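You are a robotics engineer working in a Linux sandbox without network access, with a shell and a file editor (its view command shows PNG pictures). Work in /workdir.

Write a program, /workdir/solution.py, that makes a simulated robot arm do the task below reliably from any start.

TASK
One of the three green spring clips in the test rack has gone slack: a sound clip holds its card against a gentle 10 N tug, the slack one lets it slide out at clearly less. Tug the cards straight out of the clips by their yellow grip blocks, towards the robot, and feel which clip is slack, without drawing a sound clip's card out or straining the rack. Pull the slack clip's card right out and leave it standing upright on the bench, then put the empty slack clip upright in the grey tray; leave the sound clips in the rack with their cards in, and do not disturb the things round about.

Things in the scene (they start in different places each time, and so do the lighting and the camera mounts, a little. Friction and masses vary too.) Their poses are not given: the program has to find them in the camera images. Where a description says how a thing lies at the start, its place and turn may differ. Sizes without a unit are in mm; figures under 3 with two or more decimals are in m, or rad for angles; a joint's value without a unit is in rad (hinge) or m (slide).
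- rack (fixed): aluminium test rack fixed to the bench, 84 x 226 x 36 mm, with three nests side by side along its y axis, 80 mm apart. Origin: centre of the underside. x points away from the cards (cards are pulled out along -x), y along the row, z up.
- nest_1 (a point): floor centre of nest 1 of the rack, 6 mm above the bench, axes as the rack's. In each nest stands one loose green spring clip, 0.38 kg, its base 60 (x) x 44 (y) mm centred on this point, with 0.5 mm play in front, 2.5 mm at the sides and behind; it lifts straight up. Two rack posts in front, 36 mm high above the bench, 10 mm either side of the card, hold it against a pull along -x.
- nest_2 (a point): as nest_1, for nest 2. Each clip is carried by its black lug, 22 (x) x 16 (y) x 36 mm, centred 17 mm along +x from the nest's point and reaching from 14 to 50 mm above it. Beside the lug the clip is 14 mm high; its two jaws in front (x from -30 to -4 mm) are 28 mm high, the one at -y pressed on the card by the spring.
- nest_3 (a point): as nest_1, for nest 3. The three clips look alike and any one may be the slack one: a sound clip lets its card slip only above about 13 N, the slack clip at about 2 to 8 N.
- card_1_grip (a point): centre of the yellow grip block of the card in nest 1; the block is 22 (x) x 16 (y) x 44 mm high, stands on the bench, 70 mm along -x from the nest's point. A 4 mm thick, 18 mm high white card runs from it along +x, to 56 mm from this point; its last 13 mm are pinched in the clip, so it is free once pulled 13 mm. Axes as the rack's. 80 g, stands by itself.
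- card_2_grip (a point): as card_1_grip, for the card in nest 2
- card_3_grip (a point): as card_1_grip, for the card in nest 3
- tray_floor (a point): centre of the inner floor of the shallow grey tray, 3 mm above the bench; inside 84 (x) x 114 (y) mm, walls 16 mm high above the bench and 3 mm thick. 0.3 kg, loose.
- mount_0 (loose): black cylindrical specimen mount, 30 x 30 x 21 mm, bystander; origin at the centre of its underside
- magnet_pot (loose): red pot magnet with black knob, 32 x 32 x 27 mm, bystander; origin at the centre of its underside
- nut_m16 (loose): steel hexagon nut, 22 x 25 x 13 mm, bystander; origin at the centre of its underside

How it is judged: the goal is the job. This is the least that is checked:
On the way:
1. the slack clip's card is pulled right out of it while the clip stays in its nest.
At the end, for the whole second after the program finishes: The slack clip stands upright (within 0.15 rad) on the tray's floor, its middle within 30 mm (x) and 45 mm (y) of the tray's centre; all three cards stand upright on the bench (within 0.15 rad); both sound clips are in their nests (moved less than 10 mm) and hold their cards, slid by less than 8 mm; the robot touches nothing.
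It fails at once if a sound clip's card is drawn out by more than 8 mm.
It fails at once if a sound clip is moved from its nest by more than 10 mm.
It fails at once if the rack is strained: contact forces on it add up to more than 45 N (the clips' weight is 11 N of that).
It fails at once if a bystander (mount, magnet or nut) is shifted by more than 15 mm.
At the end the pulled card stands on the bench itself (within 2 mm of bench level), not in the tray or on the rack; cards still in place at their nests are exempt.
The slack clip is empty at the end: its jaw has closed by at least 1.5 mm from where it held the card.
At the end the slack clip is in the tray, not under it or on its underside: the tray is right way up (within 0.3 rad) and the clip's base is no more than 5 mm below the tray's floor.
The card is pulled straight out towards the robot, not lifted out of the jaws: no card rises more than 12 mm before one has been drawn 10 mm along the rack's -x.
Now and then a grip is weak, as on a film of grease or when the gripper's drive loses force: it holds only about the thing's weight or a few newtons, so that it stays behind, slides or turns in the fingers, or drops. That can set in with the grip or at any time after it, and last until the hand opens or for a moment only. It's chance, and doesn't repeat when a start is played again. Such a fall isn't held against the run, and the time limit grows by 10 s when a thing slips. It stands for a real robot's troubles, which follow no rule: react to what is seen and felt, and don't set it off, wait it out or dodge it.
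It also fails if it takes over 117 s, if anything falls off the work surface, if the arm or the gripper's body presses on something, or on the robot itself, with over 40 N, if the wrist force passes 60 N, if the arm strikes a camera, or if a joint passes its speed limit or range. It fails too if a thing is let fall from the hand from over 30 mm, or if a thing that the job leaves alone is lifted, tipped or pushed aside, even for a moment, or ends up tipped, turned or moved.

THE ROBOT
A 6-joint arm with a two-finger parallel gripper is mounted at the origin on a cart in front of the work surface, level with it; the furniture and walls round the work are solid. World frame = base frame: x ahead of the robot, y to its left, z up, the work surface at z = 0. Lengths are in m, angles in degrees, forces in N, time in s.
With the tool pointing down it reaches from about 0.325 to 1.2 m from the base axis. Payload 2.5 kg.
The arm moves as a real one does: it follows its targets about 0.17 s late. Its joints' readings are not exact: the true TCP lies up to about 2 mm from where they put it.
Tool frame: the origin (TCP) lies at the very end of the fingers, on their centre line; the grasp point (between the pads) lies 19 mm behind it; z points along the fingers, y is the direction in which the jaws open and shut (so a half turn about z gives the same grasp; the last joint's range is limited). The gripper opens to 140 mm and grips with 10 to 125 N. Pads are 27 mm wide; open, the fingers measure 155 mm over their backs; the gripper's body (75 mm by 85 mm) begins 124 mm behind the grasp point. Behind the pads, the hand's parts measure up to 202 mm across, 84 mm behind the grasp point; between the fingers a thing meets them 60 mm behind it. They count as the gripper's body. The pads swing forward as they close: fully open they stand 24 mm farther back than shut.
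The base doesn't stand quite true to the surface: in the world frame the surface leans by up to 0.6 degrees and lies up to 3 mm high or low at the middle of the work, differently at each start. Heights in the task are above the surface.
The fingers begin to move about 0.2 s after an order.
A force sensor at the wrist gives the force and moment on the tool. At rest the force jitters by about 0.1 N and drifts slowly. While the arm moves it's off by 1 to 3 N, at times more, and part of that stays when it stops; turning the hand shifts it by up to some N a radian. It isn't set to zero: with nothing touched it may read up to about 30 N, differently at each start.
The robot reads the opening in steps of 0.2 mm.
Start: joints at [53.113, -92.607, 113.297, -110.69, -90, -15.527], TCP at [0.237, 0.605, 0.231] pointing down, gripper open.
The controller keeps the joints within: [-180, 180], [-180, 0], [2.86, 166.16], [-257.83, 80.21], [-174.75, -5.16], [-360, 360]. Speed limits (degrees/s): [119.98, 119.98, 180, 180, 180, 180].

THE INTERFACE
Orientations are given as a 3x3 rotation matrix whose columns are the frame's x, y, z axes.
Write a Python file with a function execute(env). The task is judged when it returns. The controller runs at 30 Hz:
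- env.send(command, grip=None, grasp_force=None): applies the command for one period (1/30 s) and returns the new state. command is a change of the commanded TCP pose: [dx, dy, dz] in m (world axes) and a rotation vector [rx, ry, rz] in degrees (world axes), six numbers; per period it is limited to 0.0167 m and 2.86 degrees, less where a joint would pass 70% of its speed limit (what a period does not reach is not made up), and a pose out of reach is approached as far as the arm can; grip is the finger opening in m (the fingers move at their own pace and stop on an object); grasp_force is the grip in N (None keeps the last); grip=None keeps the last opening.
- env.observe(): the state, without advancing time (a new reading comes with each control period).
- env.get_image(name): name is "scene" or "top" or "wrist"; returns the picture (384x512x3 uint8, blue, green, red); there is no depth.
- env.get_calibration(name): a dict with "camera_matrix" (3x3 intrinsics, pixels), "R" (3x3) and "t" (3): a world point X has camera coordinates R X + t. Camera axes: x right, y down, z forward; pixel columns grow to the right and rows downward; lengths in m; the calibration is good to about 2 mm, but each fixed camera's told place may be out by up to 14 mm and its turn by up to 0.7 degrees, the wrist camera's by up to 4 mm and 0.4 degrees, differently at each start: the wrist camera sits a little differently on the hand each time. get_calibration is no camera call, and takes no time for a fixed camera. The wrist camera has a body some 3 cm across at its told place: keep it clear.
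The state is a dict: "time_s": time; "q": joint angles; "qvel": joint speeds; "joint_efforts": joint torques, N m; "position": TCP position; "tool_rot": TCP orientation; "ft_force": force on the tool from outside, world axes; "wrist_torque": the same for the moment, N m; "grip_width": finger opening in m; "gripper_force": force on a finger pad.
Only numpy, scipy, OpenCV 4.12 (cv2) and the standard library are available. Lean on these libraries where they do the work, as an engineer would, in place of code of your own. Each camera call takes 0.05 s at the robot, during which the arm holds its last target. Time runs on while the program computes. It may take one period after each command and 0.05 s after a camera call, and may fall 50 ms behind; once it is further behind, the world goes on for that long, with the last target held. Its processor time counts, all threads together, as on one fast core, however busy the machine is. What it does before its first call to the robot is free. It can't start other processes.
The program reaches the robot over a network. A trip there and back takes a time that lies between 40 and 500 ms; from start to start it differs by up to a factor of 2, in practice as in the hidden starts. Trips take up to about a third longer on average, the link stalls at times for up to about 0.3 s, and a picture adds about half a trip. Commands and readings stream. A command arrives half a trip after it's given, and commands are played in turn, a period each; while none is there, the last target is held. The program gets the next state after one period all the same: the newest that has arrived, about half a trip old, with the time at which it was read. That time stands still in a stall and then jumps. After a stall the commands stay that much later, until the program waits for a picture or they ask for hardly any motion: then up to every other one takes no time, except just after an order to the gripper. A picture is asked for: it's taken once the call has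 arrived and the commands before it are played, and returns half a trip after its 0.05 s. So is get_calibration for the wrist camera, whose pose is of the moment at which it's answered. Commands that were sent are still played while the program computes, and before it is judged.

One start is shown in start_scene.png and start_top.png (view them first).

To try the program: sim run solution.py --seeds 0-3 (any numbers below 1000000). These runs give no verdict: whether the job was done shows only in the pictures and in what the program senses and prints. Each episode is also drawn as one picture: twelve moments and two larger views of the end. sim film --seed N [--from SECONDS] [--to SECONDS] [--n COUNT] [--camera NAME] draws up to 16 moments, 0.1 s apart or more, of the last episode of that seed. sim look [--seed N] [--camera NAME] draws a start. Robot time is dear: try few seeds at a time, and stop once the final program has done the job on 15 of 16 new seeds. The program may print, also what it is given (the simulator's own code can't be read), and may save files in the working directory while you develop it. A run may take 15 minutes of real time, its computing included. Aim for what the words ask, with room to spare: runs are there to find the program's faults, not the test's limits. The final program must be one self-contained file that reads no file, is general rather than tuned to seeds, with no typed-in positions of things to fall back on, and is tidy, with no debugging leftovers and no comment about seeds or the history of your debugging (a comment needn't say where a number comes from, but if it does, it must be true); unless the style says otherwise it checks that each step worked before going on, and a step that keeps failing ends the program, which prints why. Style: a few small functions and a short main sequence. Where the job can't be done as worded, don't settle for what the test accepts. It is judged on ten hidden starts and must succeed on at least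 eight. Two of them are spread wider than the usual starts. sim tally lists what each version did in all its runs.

```bash
cd /workdir; ls -la; sim --help; nproc
```

View /workdir/start_scene.png

View /workdir/start_top.png

```text
total 588
drwxr-xr-x  3 agent agent   4096 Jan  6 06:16 .
drwxr-xr-x 23 root  root    4096 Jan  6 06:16 ..
drwxr-xr-x  2 agent agent   4096 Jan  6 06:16 pics
-rw-r--r--  1 agent agent 245892 Jan  1  1970 start_scene.png
-rw-r--r--  1 agent agent 338957 Jan  1  1970 start_top.png
usage: sim [-h] {run,look,film,tally} ...

positional arguments:
  {run,look,film,tally}

options:
  -h, --help            show this help message and exit
4
```

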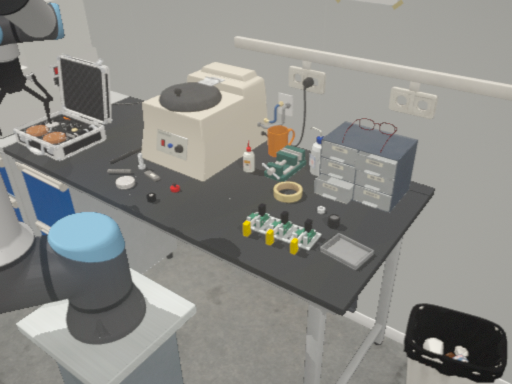

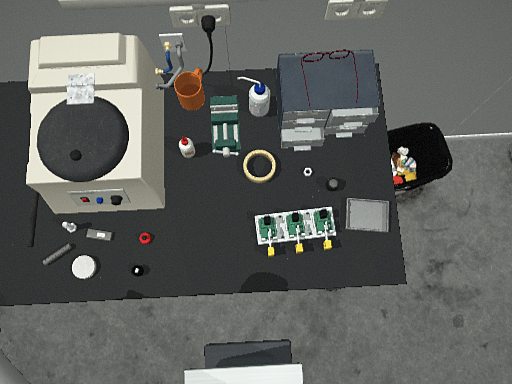

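```bash
cd /workdir; for c in run look film tally; do sim $c --help; done; for s in 1 2 3 4 5 6; do sim look --seed $s --camera top; done; ls pics; python3 -c "import cv2,scipy,numpy;print(cv2.__version__,scipy.__version__,numpy.__version__)"
```

```text
usage: sim run [-h] [--seeds SEEDS] [--film] program

positional arguments:
  program

options:
  -h, --help     show this help message and exit
  --seeds SEEDS
  --film
usage: sim look [-h] [--seed SEED] [--camera CAMERA]

options:
  -h, --help       show this help message and exit
  --seed SEED
  --camera CAMERA
usage: sim film [-h] [--seed SEED] [--from START] [--to STOP] [--n N]
                [--camera CAMERA]

options:
  -h, --help       show this help message and exit
  --seed SEED
  --from START
  --to STOP
  --n N
  --camera CAMERA
usage: sim tally [-h] [program]

positional arguments:
  program

options:
  -h, --help  show this help message and exit
picture: /workdir/pics/look_1.png
picture: /workdir/pics/look_2.png
picture: /workdir/pics/look_3.png
picture: /workdir/pics/look_4.png
picture: /workdir/pics/look_5.png
picture: /workdir/pics/look_6.png
look_1.png
look_2.png
look_3.png
look_4.png
look_5.png
look_6.png
4.12.0 1.16.1 2.3.5
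```

```bash
cd /workdir; for s in 7 8 9 10 11 12; do sim look --seed $s --camera top; done; python3 -c "
import cv2,numpy as np
im=[cv2.imread(f'pics/look_{i}.png') for i in range(1,13)]
print(im[0].shape)
cv2.imwrite('m.png',np.vstack([np.hstack(im[i:i+3]) for i in range(0,12,3)]))"
```

View /workdir/m.png

```text
picture: /workdir/pics/look_7.png
picture: /workdir/pics/look_8.png
picture: /workdir/pics/look_9.png
picture: /workdir/pics/look_10.png
picture: /workdir/pics/look_11.png
picture: /workdir/pics/look_12.png
(384, 512, 3)
```

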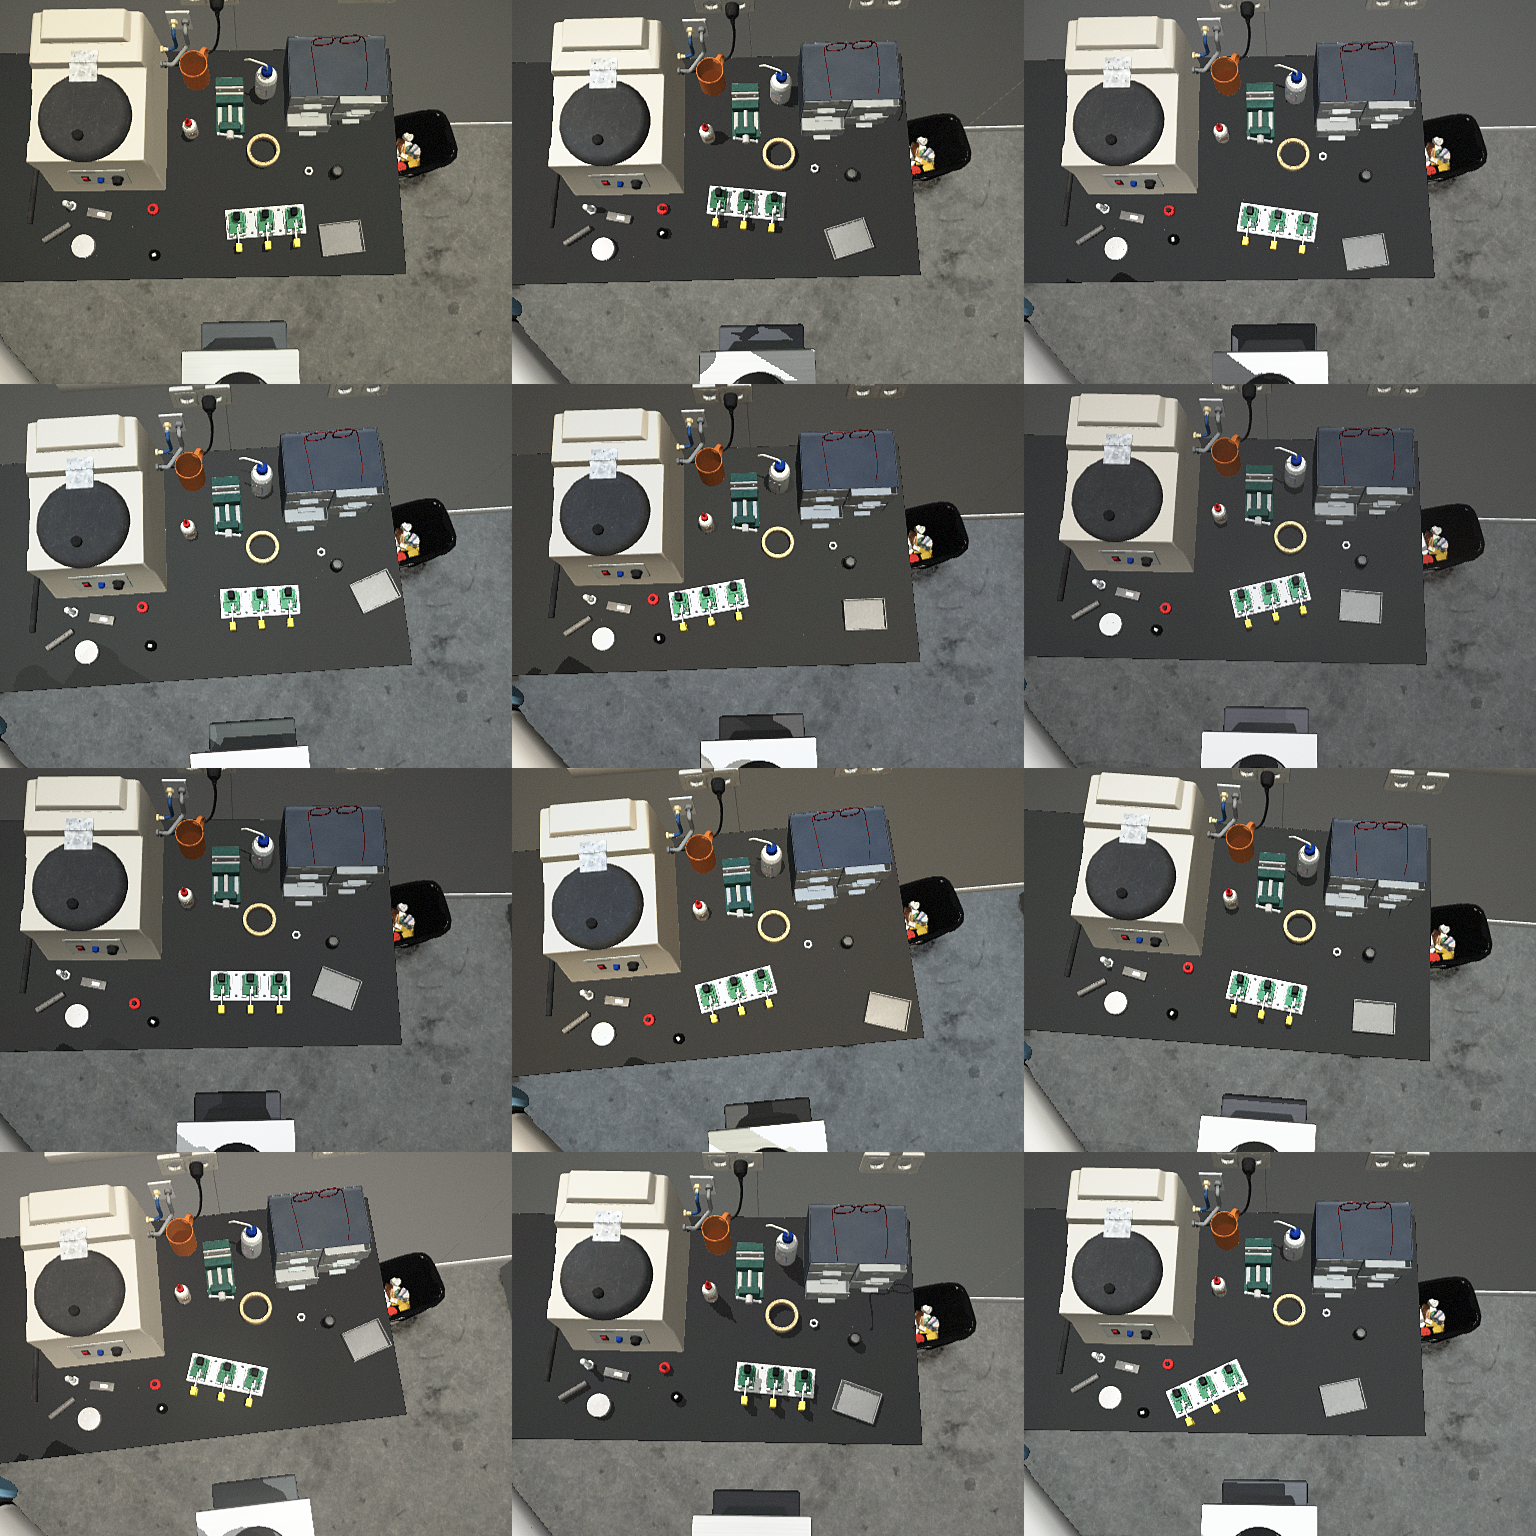

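```bash
cd /workdir; mkdir -p d; cat > probe.py <<'E'
import numpy as np, cv2, pickle
np.set_printoptions(precision=4,suppress=True,linewidth=150)
def execute(env):
    s=env.observe(); print(s)
    D={}
    for n in ('top','scene','wrist'):
        c=env.get_calibration(n); im=env.get_image(n); D[n]=(im,c)
        print(n,c, 'pos',-np.array(c['R']).T@c['t'], env.observe()['time_s'])
    c=D['wrist'][1]; R=np.array(s['tool_rot'])
    print('cam in tool',R.T@(-c['R'].T@c['t']-s['position']), R.T@c['R'].T)
    pickle.dump(D,open('d/p0.pkl','wb'))
    cv2.imwrite('d/w0.png',D['wrist'][0])
E
sim run probe.py --seeds 1; ls d pics
```

```text
seed 1: ran (2.28 s, 0.07 s of it while the program computed)
  peaks (forces smoothed over 0.04 s; joint_speed as a share of its limit): {'wrist_N': 0.05, 'joint_speed': 0.0}
  printed:
    {'time_s': 0.0, 'q': array([  53.1134,  -92.6065,  113.2969, -110.6907,  -89.9999,  -15.5264]), 'qvel': array([-0.0167,  0.0268, -0.0951, -0.0091,  0.1251,  0.0814]), 'joint_efforts': array([ -0.4273, -39.6901, -44.7929,  -4.2922,  -0.0056,   0.0195]), 'position': array([0.2368, 0.6054, 0.2312]), 'tool_rot': array([[ 0.3642,  0.9313,  0.    ],
           [ 0.9313, -0.3642,  0.    ],
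           [ 0.    , -0.    , -1.    ]]), 'ft_force': array([ 1.1514, -7.1628, -3.2721]), 'wrist_torque': array([-0.0717,  0.0331, -0.0861]), 'gripper_force': 0.0, 'grip_width': 0.13991900000000002}
    top {'camera_matrix': array([[474.7419,   0.    , 253.5847],
           [  0.    , 474.7419, 192.7949],
           [  0.    ,   0.    ,   1.    ]]), 'R': array([[-0.0187, -0.9998, -0.0014],
           [-0.9843,  0.0187, -0.1753],
           [ 0.1752, -0.0019, -0.9845]]), 't': array([-0.0174,  0.5651,  1.2653])} pos [ 0.3341 -0.0256  1.3447] 0.2667
    scene {'camera_matrix': array([[478.869 ,   0.    , 254.8169],
           [  0.    , 478.869 , 191.661 ],
           [  0.    ,   0.    ,   1.    ]]), 'R': array([[ 0.5934, -0.8048, -0.0102],
           [-0.4441, -0.3168, -0.8381],
           [ 0.6713,  0.5019, -0.5454]]), 't': array([-0.3839,  0.3033,  1.1513])} pos [-0.4104 -0.7907  0.8781] 0.5167
    wrist {'camera_matrix': array([[328.0241,   0.    , 254.0587],
           [  0.    , 328.0241, 191.0539],
           [  0.    ,   0.    ,   1.    ]]), 'R': array([[ 0.931 , -0.3651,  0.0003],
           [-0.3545, -0.9038,  0.2399],
           [-0.0873, -0.2234, -0.9708]]), 't': array([0.001 , 0.5999, 0.6173])} pos [0.2656 0.6805 0.4554] 0.9167
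    cam in tool [ 0.0804 -0.0005 -0.2242] [[-0.0009 -0.9708 -0.2399]
     [ 1.     -0.001   0.0001]
     [-0.0003 -0.2399  0.9708]]
1 run
d:
p0.pkl
w0.png

pics:
look_1.png
look_10.png
look_11.png
look_12.png
look_2.png
look_3.png
look_4.png
look_5.png
look_6.png
look_7.png
look_8.png
look_9.png
```

```bash
cd /workdir; cat > probe.py <<'E'
import numpy as np, cv2, pickle
from scipy.spatial.transform import Rotation as Rot
np.set_printoptions(precision=4,suppress=True,linewidth=150)
def down(yaw):
    c,s=np.cos(yaw),np.sin(yaw)
    return np.array([[c,s,0],[s,-c,0],[0,0,-1.]])
def bp(c,uv,z):
    o=-c['R'].T@c['t']; d=c['R'].T@np.linalg.solve(c['camera_matrix'],[uv[0],uv[1],1]); return o+d*(z-o[2])/d[2]
def execute(env):
    s=env.observe(); P=s['position'].copy(); R=s['tool_rot'].copy()
    D={}; L=[]
    def snap(k,n='wrist'):
        im=env.get_image(n); c=env.get_calibration(n); D[k]=(im,c,env.observe()); cv2.imwrite(f'd/{k}.png',im); return im,c
    def move(p,r,v=0.25,grip=None):
        nonlocal P,R
        rv=Rot.from_matrix(r@R.T).as_rotvec(degrees=True); d=p-P
        n=int(30*max(np.linalg.norm(d)/v*1.5,np.linalg.norm(rv)/45*1.5,.3))
        u=np.linspace(0,1,n+1); u=u*u*(3-2*u)
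        for k in np.diff(u): L.append(env.send(np.r_[d*k,rv*k],grip=grip))
        for k in range(30): L.append(env.send(np.zeros(6)))
        P,R=p.copy(),r.copy(); s=env.observe(); print(s['time_s'],s['position']-P,s['ft_force'],s['grip_width'],s['q'])
    im,c=snap('top','top'); snap('scene','scene')
    h=cv2.cvtColor(im,cv2.COLOR_BGR2HSV); m=cv2.inRange(h,(22,130,120),(35,255,255))
    n,l,st,ce=cv2.connectedComponentsWithStats(m)
    pts=np.array([bp(c,ce[i],.035) for i in range(1,n) if st[i,4]>20]); print(pts)
    pts=pts[pts[:,0]<0.6]; pts=pts[np.argsort(pts[:,1])][-3:]
    a=pts[2]-pts[0]; yaw=np.arctan2(-a[0],a[1]); x=np.array([np.cos(yaw),np.sin(yaw),0]); g=pts.mean(0)*[1,1,0]
    move(g+x*.03+[0,0,.12],down(yaw),grip=.04); snap('a')
    move(g+x*.0+[0,0,.07],down(yaw)); snap('b'); snap('sb','scene')
    move(g+x*.03+[0,0,.12],down(yaw+np.pi/2)); snap('c')
    move(g+x*.03+[0,0,.12],down(yaw+np.pi-.001)); snap('d')
    move(g+x*.0+[0,0,.07],down(yaw+np.pi-.001)); snap('e')
    move(g+x*.05+[0,-.22,.12],down(yaw+np.pi-.001)); snap('f')
    pickle.dump((D,L),open('d/p1.pkl','wb'))
E
sim run probe.py --seeds 5; python3 -c "
import cv2,numpy as np
im=[cv2.imread(f'd/{i}.png') for i in 'a b c d e f sb top'.split()]
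cv2.imwrite('m.png',cv2.resize(np.vstack([np.hstack(im[i:i+2]) for i in range(0,8,2)]),None,fx=1.4,fy=1.4,interpolation=cv2.INTER_CUBIC))"
```

View /workdir/m.png

```text
seed 5: stopped at 0.77 s: the program stopped with an error, or used up its computing time (0.77 s)
  peaks (forces smoothed over 0.04 s; joint_speed as a share of its limit): {'wrist_N': 0.03, 'joint_speed': 0.0}
  printed:
    Traceback (most recent call last):
      File "/workdir/probe.py", line 27, in execute
        a=pts[2]-pts[0]; yaw=np.arctan2(-a[0],a[1]); x=np.array([np.cos(yaw),np.sin(yaw),0]); g=pts.mean(0)*[1,1,0]
          ~~~^^^
    IndexError: index 2 is out of bounds for axis 0 with size 1
    [[ 0.6464 -0.4975  0.035 ]
     [ 0.4602  0.1968  0.035 ]]
1 run
[ WARN:0@0.011] global loadsave.cpp:275 findDecoder imread_('d/a.png'): can't open/read file: check file path/integrity
[ WARN:0@0.011] global loadsave.cpp:275 findDecoder imread_('d/b.png'): can't open/read file: check file path/integrity
[ WARN:0@0.011] global loadsave.cpp:275 findDecoder imread_('d/c.png'): can't open/read file: check file path/integrity
[ WARN:0@0.011] global loadsave.cpp:275 findDecoder imread_('d/d.png'): can't open/read file: check file path/integrity
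[ WARN:0@0.011] global loadsave.cpp:275 findDecoder imread_('d/e.png'): can't open/read file: check file path/integrity
[ WARN:0@0.011] global loadsave.cpp:275 findDecoder imread_('d/f.png'): can't open/read file: check file path/integrity
[ WARN:0@0.011] global loadsave.cpp:275 findDecoder imread_('d/sb.png'): can't open/read file: check file path/integrity
Traceback (most recent call last):
  File "<string>", line 4, in <module>
    cv2.imwrite('m.png',cv2.resize(np.vstack([np.hstack(im[i:i+2]) for i in range(0,8,2)]),None,fx=1.4,fy=1.4,interpolation=cv2.INTER_CUBIC))
                                              ~~~~~~~~~^^^^^^^^^^^
ValueError: all the input arrays must have same number of dimensions, but the array at index 0 has 1 dimension(s) and the array at index 1 has 3 dimension(s)
```

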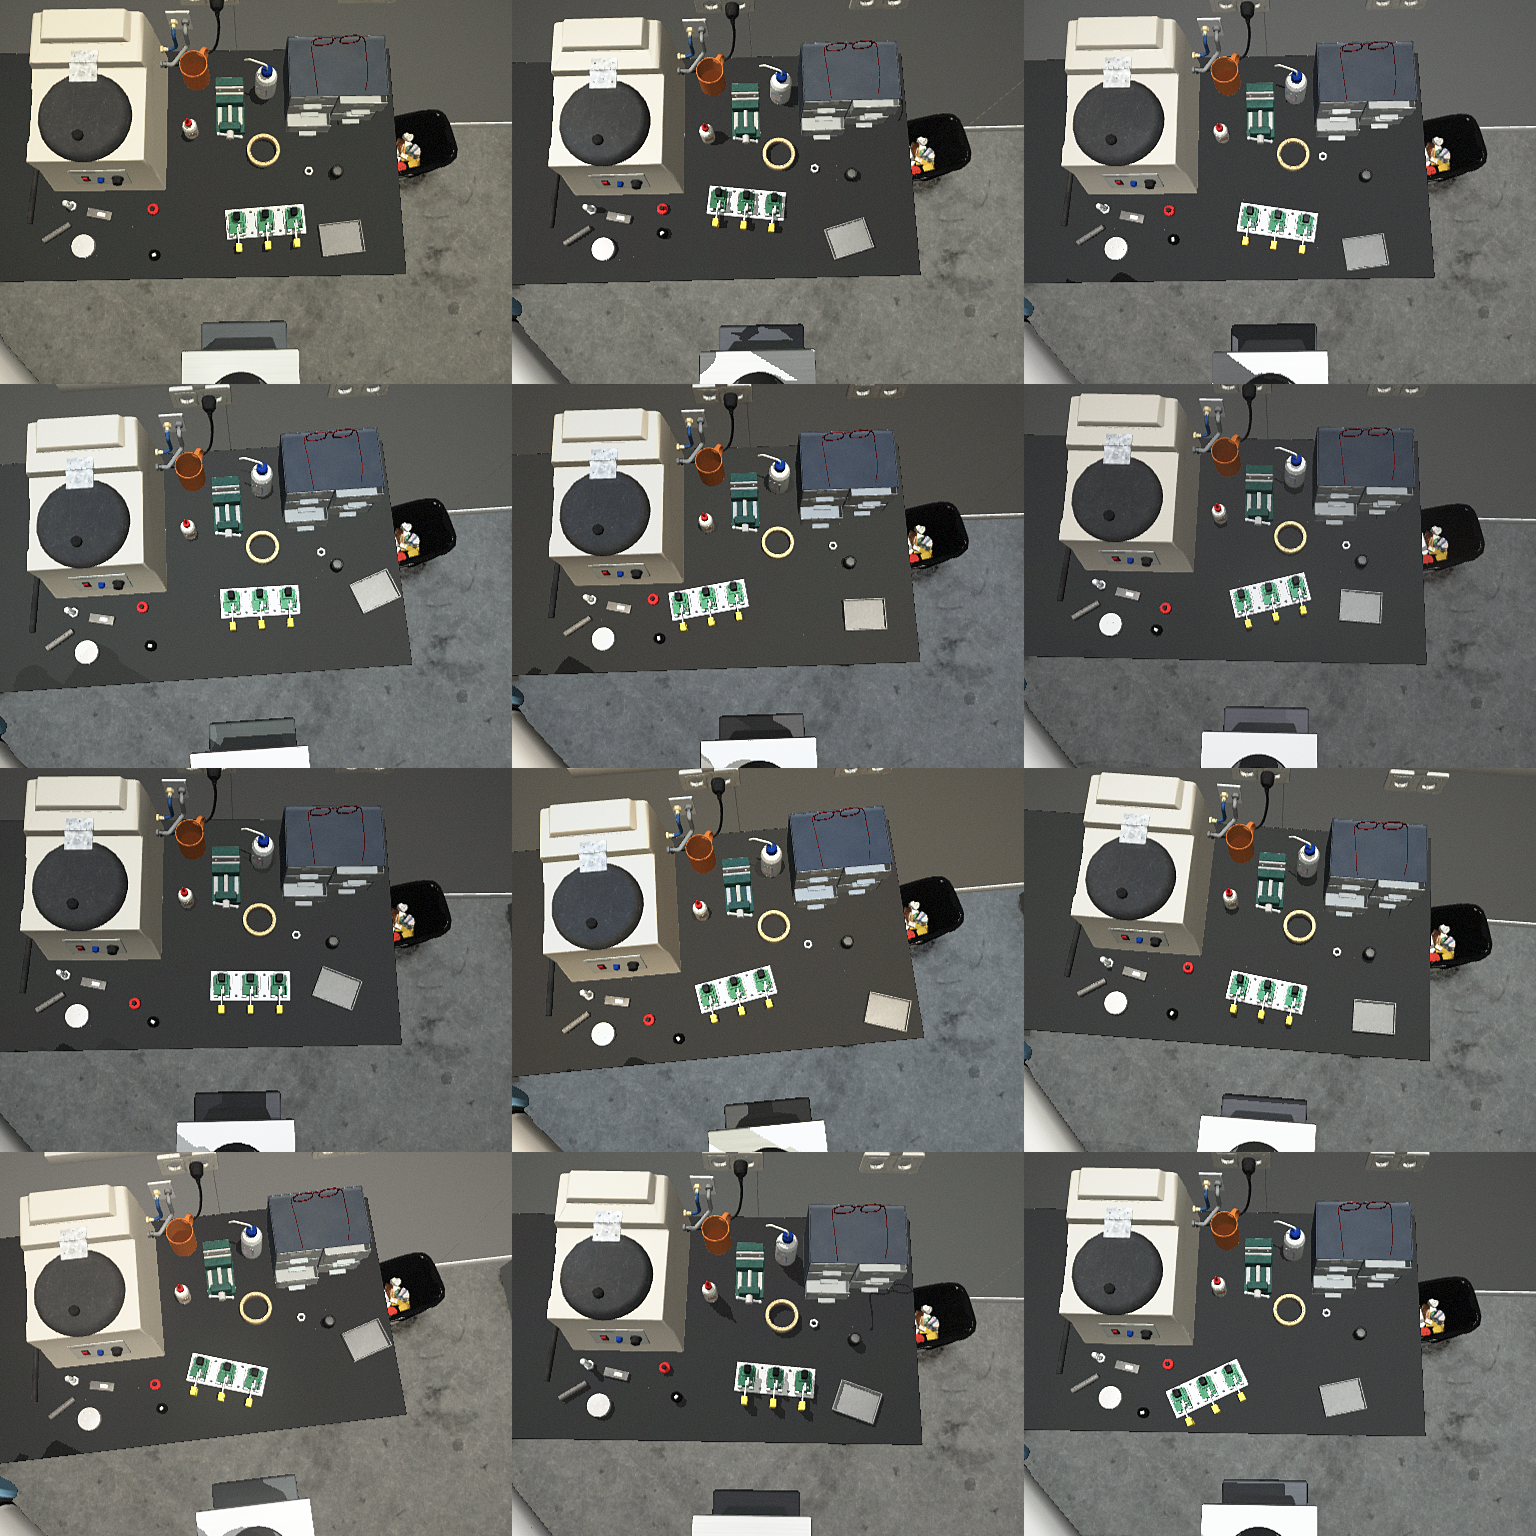

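```bash
cd /workdir; python3 -c "
import cv2,numpy as np
im=cv2.imread('d/top.png'); c=im[170:270,140:390]
h=cv2.cvtColor(im,cv2.COLOR_BGR2HSV)
print(h[234:246,170:179].transpose(2,0,1))
cv2.imwrite('m.png',cv2.resize(c,None,fx=6,fy=6,interpolation=cv2.INTER_NEAREST))"
```

View /workdir/m.png

```text
[[[105  10 108 107 103  39  26  20  25]
  [  0  10  26   0  20  15  23  38  15]
  [  0 165 173  15  40  10  15  18  23]
  [  0 127 120 124 120  18   0  25  20]
  [  0  30  30  29 113 143  36  35  20]
  [ 30  30  30  28  19 120  15  18  39]
  [ 30  31  30  24  27  27 150   0  17]
  [ 30  31  30  22  28  25 128  60  15]
  [ 30  30  30  25  26  23 126   8  30]
  [ 31  31  31  30  26  21 129  40   0]
  [ 30  31  30  30  30  23 120   0  10]
  [ 30  30  30  28  27  22  16   0  30]]

 [[  6   6  21  19  16  12  24  35  38]
  [  0   7  68  19  39  19  17  16  24]
  [  0   9  19   9  13  12  23  18  15]
  [  0  33  43  39   4  19  10  22  11]
  [  0 120 137 138  41  15  19  24  11]
  [103 131 111 190 137   8  15  18  25]
  [131 135 115 202 183 102   4   0  25]
  [126 128 115 194 164 175  35   4   7]
  [131 126 121 181 183 217  20  16  12]
  [130 126 121 141 185 241  30  13  13]
  [127 126 117 113 168 214  21  13  12]
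  [114 117 144 163 178 199  60   4  16]]

 [[250 139 185 189 192 149  85  44  40]
  [255 104  30  40  39  54  60  65  63]
  [255 118  54  55  58  62  68  69  68]
  [255 133  53  52  58  68  78  70  70]
  [255 255 255  87  56  68  66  65  70]
  [255 255 255  90  78  64  68  70  72]
  [253 255 255 105 152  50  60  60  72]
  [251 253 255 166 227  67  59  61  69]
  [250 251 255 234 156  53  65  64  65]
  [251 251 255 255 149  53  59  61  60]
  [254 254 255 255 207  80  62  59  63]
  [255 255 255 245 145 140  64  58  64]]]
```

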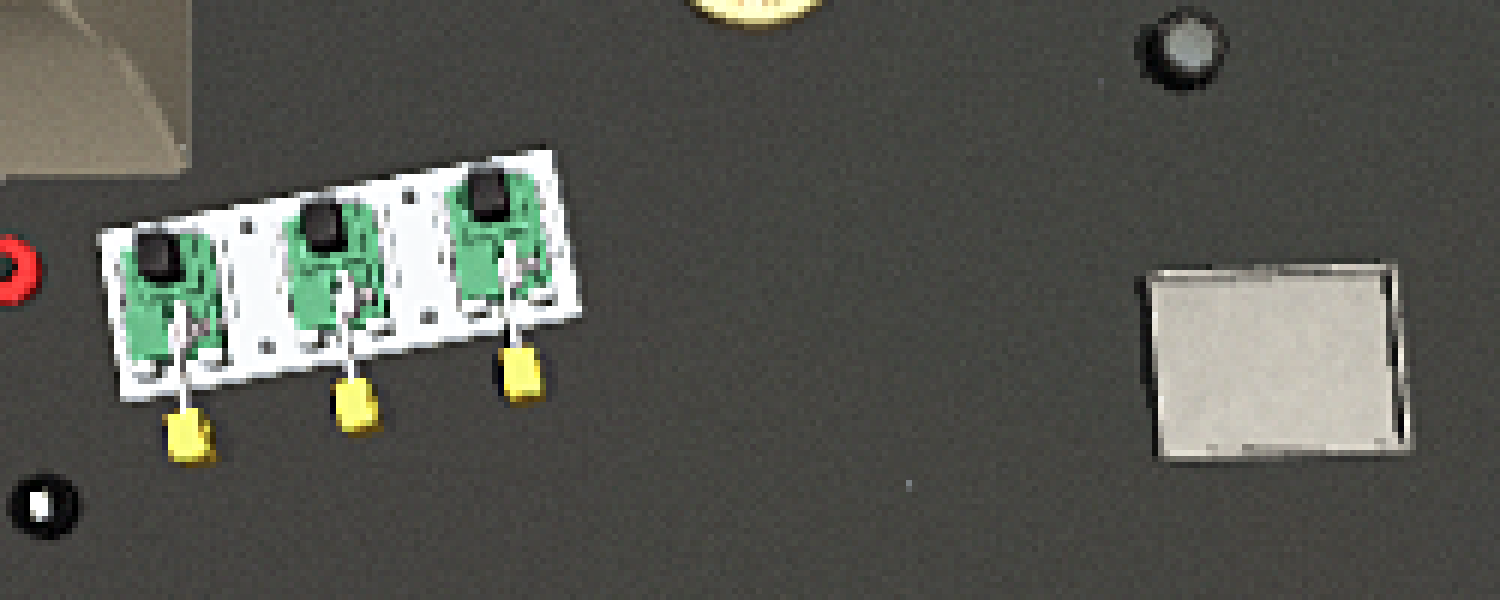

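```bash
cd /workdir; python3 - <<'E'
s=open('probe.py').read()
s=s.replace('(22,130,120)','(22,80,120)')
a=s.index("    move(g+x*.03+[0,0,.12],down(yaw),"); b=s.index("    pickle.dump")
s=s[:a]+"""    Y=yaw+np.pi
    move(g+x*.05+[0,0,.2],down(Y),grip=.04); snap('a')
    move(g+x*.05+[0,0,.1],down(Y)); snap('b')
    move(g+x*.0+[0,0,.06],down(Y)); snap('c'); snap('sb','scene')
    move(g+x*.087+[0,0,.075],down(Y),grip=.016); snap('d')
    move(g+x*.05+[0,-.4,.12],down(Y),grip=0); snap('e')
    move(g+x*.02+[0,-.08,.12],down(Y-np.pi/2),grip=.04); snap('f')
"""+s[b:]
open('probe.py','w').write(s)
E
sim run probe.py --seeds 5; python3 -c "
import cv2,numpy as np
im=[cv2.imread(f'd/{i}.png') for i in 'a b c d e f sb scene'.split()]
cv2.imwrite('m.png',cv2.resize(np.vstack([np.hstack(im[i:i+2]) for i in range(0,8,2)]),None,fx=1.4,fy=1.4,interpolation=cv2.INTER_CUBIC))"
```

View /workdir/m.png

```text
seed 5: ran (23.02 s)
  peaks (forces smoothed over 0.04 s; joint_speed as a share of its limit): {'wrist_N': 1.84, 'joint_speed': 0.38}
  printed:
    [[ 0.6468 -0.4973  0.035 ]
     [ 0.6611 -0.0778  0.035 ]
     [ 0.4881  0.0433  0.035 ]
     [ 0.4761  0.1213  0.035 ]
     [ 0.4642  0.1997  0.035 ]]
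    5.6583 [ 0. -0. -0.] [  1.6503 -10.2995  -1.7233] 0.040075 [  -4.9699 -102.7347  125.2366 -112.5026  -90.0002 -193.6474]
    7.875 [-0. -0. -0.] [  1.56   -10.3555  -1.7113] 0.040075 [  -4.9688  -96.9556  132.1496 -125.1931  -90.0007 -193.6487]
    9.85 [ 0. -0. -0.] [  1.5863 -10.376   -1.5414] 0.040075 [  -6.4334  -99.3093  139.1115 -129.8059  -89.9979 -195.1122]
    12.3667 [ 0. -0. -0.] [  1.6026 -10.3726  -1.6993] 0.01603 [  -4.059   -91.2413  130.1282 -128.8895  -90.0009 -192.7389]
    16.4167 [-0.  0. -0.] [  1.4482 -10.4046  -1.6438] 0.0 [ -44.3909  -93.0511  126.2602 -123.2073  -89.9995 -233.0761]
    21.0 [-0.  0. -0.] [ 1.5827 -9.3473 -1.6994] 0.040075 [ -15.3305 -103.3091  134.6673 -121.3573  -90.0004 -114.0133]
seed 5 drawn, picture: /workdir/pics/film_3_5.png
1 run
```

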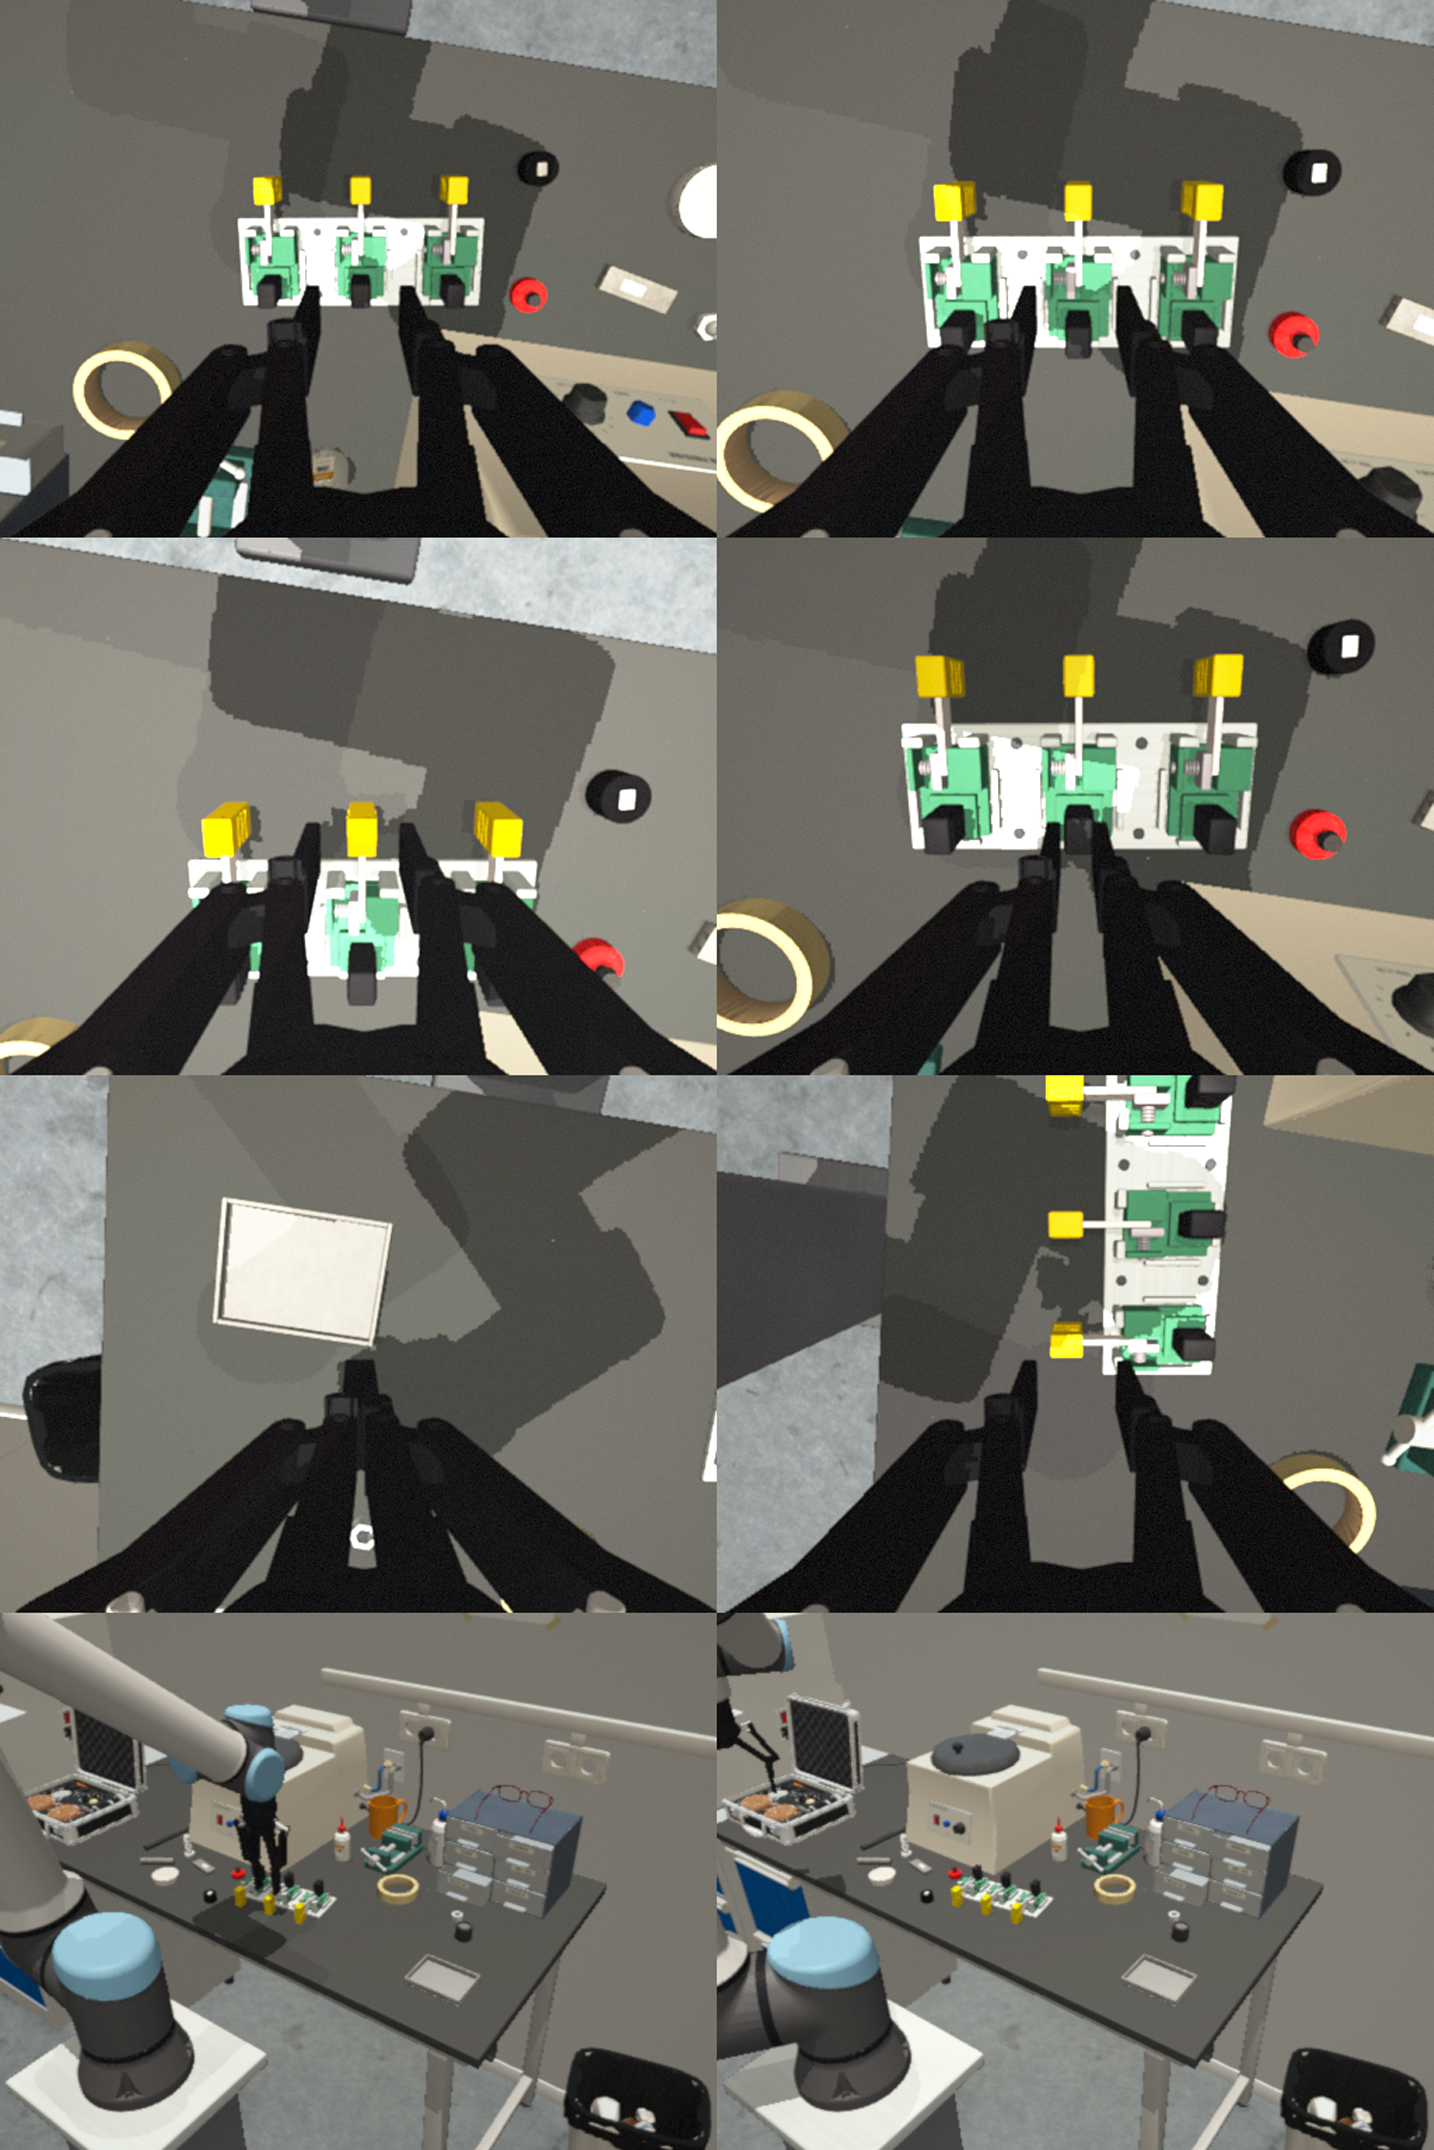

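```bash
cd /workdir; cat > t1.py <<'E'
import numpy as np, cv2, pickle, itertools
from scipy.optimize import least_squares
from scipy.spatial.transform import Rotation as Rot
np.set_printoptions(precision=4,suppress=True,linewidth=150)
D,L=pickle.load(open('d/p1.pkl','rb'))
def proj(c,X,m):
    Y=Rot.from_rotvec(m[3:]).apply(X@c['R'].T+c['t'])+m[:3]; Y=Y@c['camera_matrix'].T; return Y[:,:2]/Y[:,2:]
C=np.array(list(itertools.product((-.011,.011),(-.008,.008),(0,.044))))
def cen(p):
    M=cv2.moments(cv2.convexHull(np.float32(p))); return np.array([M['m10'],M['m01'],M['m00']**1.5])/M['m00']
def model(c,p,i,m):
    return cen(proj(c,Rot.from_euler('z',p[3]).apply(C+[0,.08*(i-1),0])+p[:3],m))
p0=np.array([.476,.121,0,.152])
for thr in (30,45,60):
  obs=[]
  for k in 'abcdf':
    im,c,s=D[k]; f=cv2.resize(im,None,fx=3,fy=3,interpolation=cv2.INTER_LINEAR).astype(int); y=np.minimum(f[...,1],f[...,2])-f[...,0]
    cs=[cen((q[:,0]-1)/3) for q in cv2.findContours(np.uint8(y>thr),0,1)[0] if cv2.contourArea(q)>600]
    for i in range(3):
        if k=='f' and i==2: continue
        e=model(c,p0,i,np.zeros(6)); o=min(cs,key=lambda q:np.linalg.norm(q-e)); obs.append((k,c,i,o))
  for ks in ('abcdf','bf','df'):
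    def res(v): return np.r_[np.concatenate([(model(c,v[:4],i,v[4:])-o)[:2]/.3 for k,c,i,o in obs if k in ks]),v[4:7]/.002,v[7:]/.004,v[2]/.003]
    r=least_squares(res,np.r_[p0,np.zeros(6)],x_scale=.001,diff_step=None,jac=lambda v:np.array([(res(v+d)-res(v-d))/2e-4 for d in np.eye(10)*1e-4]).T)
    print(thr,ks,r.x, np.sqrt(np.diag(np.linalg.inv(r.jac.T@r.jac)))[:4])
    if len(ks)>2:print(np.array([model(c,r.x[:4],i,r.x[4:])-o for k,c,i,o in obs]).T.round(2))
im=D['d'][0]; cv2.imwrite('m.png',np.vstack([cv2.resize(im[70:240,120:400],None,fx=5,fy=5,interpolation=cv2.INTER_CUBIC),cv2.resize(D['f'][0][20:230,200:400],None,fx=7,fy=5,interpolation=cv2.INTER_CUBIC)]))
t=np.array([s['time_s'] for s in L]);F=np.array([s['ft_force'] for s in L]);P=np.array([s['position'] for s in L])
for i in range(100,420,6): print(t[i],P[i],F[i].round(2))
E
python3 t1.py; python3 -c "import matplotlib"
```

View /workdir/m.png

```text
30 abcdf [ 0.4773  0.1231 -0.0007  0.1531  0.0003 -0.0041 -0.0006 -0.0038  0.004   0.0007] [0.0002 0.0002 0.0017 0.0023]
[[ 0.33  0.15 -0.27  0.12  0.28 -0.15 -0.2   0.17 -0.16 -0.18  0.24 -0.24 -0.14  0.08]
 [-0.25 -0.24 -0.07  0.11 -0.13 -0.03  0.3   0.3  -0.06 -0.13  0.02  0.02  0.14 -0.08]
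 [-0.78 -1.07 -0.38 -0.6  -1.15 -0.09 -0.45 -1.4  -0.02 -0.29 -1.29 -0.09 -0.8  -1.3 ]]
30 bf [ 0.4773  0.123  -0.0003  0.1534  0.0006 -0.0021 -0.0004  0.003   0.0028  0.0008] [0.0002 0.0002 0.0017 0.0045]
30 df [ 0.4771  0.123  -0.0007  0.1545  0.0005 -0.0023 -0.0002  0.0024  0.0037  0.0009] [0.0002 0.0002 0.0017 0.0044]
45 abcdf [ 0.4773  0.1231 -0.0005  0.1536  0.0003 -0.0041 -0.0008 -0.0039  0.0037  0.0012] [0.0002 0.0002 0.0017 0.0023]
[[ 0.34  0.23 -0.29  0.08  0.3  -0.21 -0.23  0.21 -0.13 -0.22  0.23 -0.22 -0.1   0.05]
 [-0.33 -0.2  -0.01  0.13 -0.18 -0.04  0.29  0.25 -0.05 -0.04 -0.02  0.05  0.1  -0.04]
 [-0.29 -0.66  0.21 -0.02 -0.67  0.46  0.03 -0.83  0.52  0.36 -0.75  0.38 -0.33 -0.94]]
45 bf [ 0.4774  0.1231 -0.0001  0.153   0.0006 -0.0021 -0.0005  0.0029  0.003   0.0009] [0.0002 0.0002 0.0017 0.0045]
45 df [ 0.4771  0.123  -0.0005  0.154   0.0005 -0.0024 -0.0004  0.0023  0.0036  0.0009] [0.0002 0.0002 0.0017 0.0044]
60 abcdf [ 0.4772  0.1231 -0.0004  0.1534  0.0002 -0.0041 -0.0008 -0.0041  0.0041  0.0012] [0.0002 0.0002 0.0017 0.0023]
[[ 0.41  0.15 -0.37  0.18  0.32 -0.25 -0.23  0.16 -0.09 -0.19  0.23 -0.24 -0.08  0.03]
 [-0.27 -0.19 -0.08  0.05 -0.22 -0.04  0.33  0.42  0.   -0.06 -0.13  0.06  0.04  0.  ]
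 [ 0.15 -0.23  0.59  0.38 -0.37  0.93  0.46 -0.52  0.98  0.87 -0.43  0.94  0.02 -0.65]]
60 bf [ 0.4773  0.1231  0.0002  0.1533  0.0006 -0.0021 -0.0006  0.0027  0.0029  0.0008] [0.0002 0.0002 0.0017 0.0045]
60 df [ 0.4771  0.123  -0.0003  0.1541  0.0005 -0.0023 -0.0004  0.0021  0.0037  0.0009] [0.0002 0.0002 0.0017 0.0044]
4.025 [0.4749 0.2128 0.2055] [ 2.42 -9.82 -1.44]
4.225 [0.4893 0.1892 0.204 ] [  2.17 -10.25  -1.43]
4.425 [0.5027 0.167  0.2025] [  2.32 -10.36  -0.91]
4.625 [0.5134 0.1492 0.2013] [ 2.55 -9.87 -1.86]
4.825 [0.5209 0.1367 0.2005] [  1.15 -10.15  -2.7 ]
5.025 [0.5247 0.1304 0.2001] [  1.51 -10.04  -1.8 ]
5.225 [0.5255 0.1291 0.2   ] [  1.54 -10.27  -1.62]
5.425 [0.5255 0.129  0.2   ] [  1.5  -10.32  -1.68]
5.625 [0.5256 0.129  0.2   ] [  1.6  -10.26  -1.69]
6.4417 [0.5256 0.129  0.2   ] [  1.71 -10.35  -1.7 ]
6.6417 [0.5257 0.129  0.1989] [  1.89 -10.04  -0.35]
6.8417 [0.5261 0.1289 0.1761] [  2.08 -10.54  -1.88]
7.0417 [0.526  0.1289 0.1331] [ 2.56 -9.92 -2.1 ]
7.2417 [0.5254 0.129  0.1048] [  1.5  -10.47  -2.49]
7.4417 [0.5255 0.129  0.1004] [  1.53 -10.47  -1.7 ]
7.6333 [0.5256 0.129  0.1   ] [  1.56 -10.31  -1.69]
7.8333 [0.5256 0.129  0.1   ] [  1.52 -10.3   -1.64]
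8.65 [0.5256 0.129  0.1   ] [  1.56 -10.24  -1.71]
8.85 [0.5241 0.1287 0.0988] [  2.87 -10.2   -0.58]
9.0333 [0.5032 0.1253 0.0817] [  1.48 -10.56  -1.64]
9.25 [0.4791 0.122  0.0624] [  0.8  -10.56  -2.11]
9.45 [0.4764 0.1215 0.0602] [  1.38 -10.32  -1.78]
9.6417 [0.4762 0.1215 0.06  ] [  1.61 -10.41  -1.59]
9.85 [0.4761 0.1214 0.06  ] [  1.59 -10.38  -1.54]
11.0667 [0.4762 0.1214 0.06  ] [  1.55 -10.36  -1.69]
11.2667 [0.4788 0.1219 0.0603] [-0.17 -9.76 -2.39]
11.4583 [0.5081 0.1262 0.0658] [  0.28 -10.73  -1.3 ]
11.6667 [0.5501 0.1324 0.0732] [ 3.66 -9.64 -0.63]
11.8667 [0.561  0.1343 0.0748] [  1.77 -10.61  -1.48]
12.0667 [0.562  0.1345 0.0749] [  1.57 -10.32  -1.73]
12.2667 [0.5621 0.1346 0.075 ] [  1.61 -10.29  -1.62]
13.0917 [0.5621 0.1346 0.075 ] [  1.56 -10.3   -1.75]
13.2917 [0.5621 0.1345 0.075 ] [  1.46 -10.3   -1.73]
13.4917 [0.5618 0.131  0.0754] [  1.71 -10.04  -1.39]
13.6917 [0.5605 0.1157 0.077 ] [  1.62 -10.14  -2.43]
13.8917 [0.5581 0.0884 0.0801] [ 1.55 -9.79 -1.62]
14.0917 [0.5549 0.0515 0.0842] [ 0.48 -9.75 -1.5 ]
14.275 [0.5515 0.0115 0.0887] [ 2.45 -9.82 -2.28]
14.4833 [ 0.547  -0.0383  0.0942] [  1.78 -10.49  -1.95]
14.6917 [ 0.5424 -0.0899  0.0999] [  2.02 -10.38  -0.78]
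14.8917 [ 0.538  -0.1383  0.1053] [  0.79 -11.05  -1.97]
15.0833 [ 0.5341 -0.1811  0.11  ] [ 2.07 -9.   -2.35]
15.2583 [ 0.5309 -0.215   0.1138] [  0.22 -10.55  -1.88]
15.4917 [ 0.5278 -0.2489  0.1176] [  0.65 -11.74  -2.07]
15.6917 [ 0.5265 -0.2614  0.1189] [  1.89 -10.72  -2.22]
15.8917 [ 0.5257 -0.2696  0.1198] [  1.4  -10.86  -1.7 ]
16.0917 [ 0.5256 -0.2709  0.12  ] [  1.54 -10.31  -1.61]
16.2833 [ 0.5256 -0.271   0.12  ] [  1.5  -10.33  -1.69]
17.1083 [ 0.5255 -0.271   0.12  ] [  1.52 -10.34  -1.75]
17.3083 [ 0.5255 -0.271   0.12  ] [  1.63 -10.43  -1.77]
17.5083 [ 0.5255 -0.2697  0.12  ] [  1.62 -10.83  -1.59]
17.7 [ 0.5248 -0.2633  0.12  ] [  1.22 -10.88  -2.45]
17.9083 [ 0.5235 -0.2491  0.12  ] [  1.63 -11.2   -1.92]
18.1083 [ 0.5217 -0.2294  0.12  ] [ 2.16 -9.79 -1.32]
Traceback (most recent call last):
  File "<string>", line 1, in <module>
    import matplotlib
ModuleNotFoundError: No module named 'matplotlib'
```

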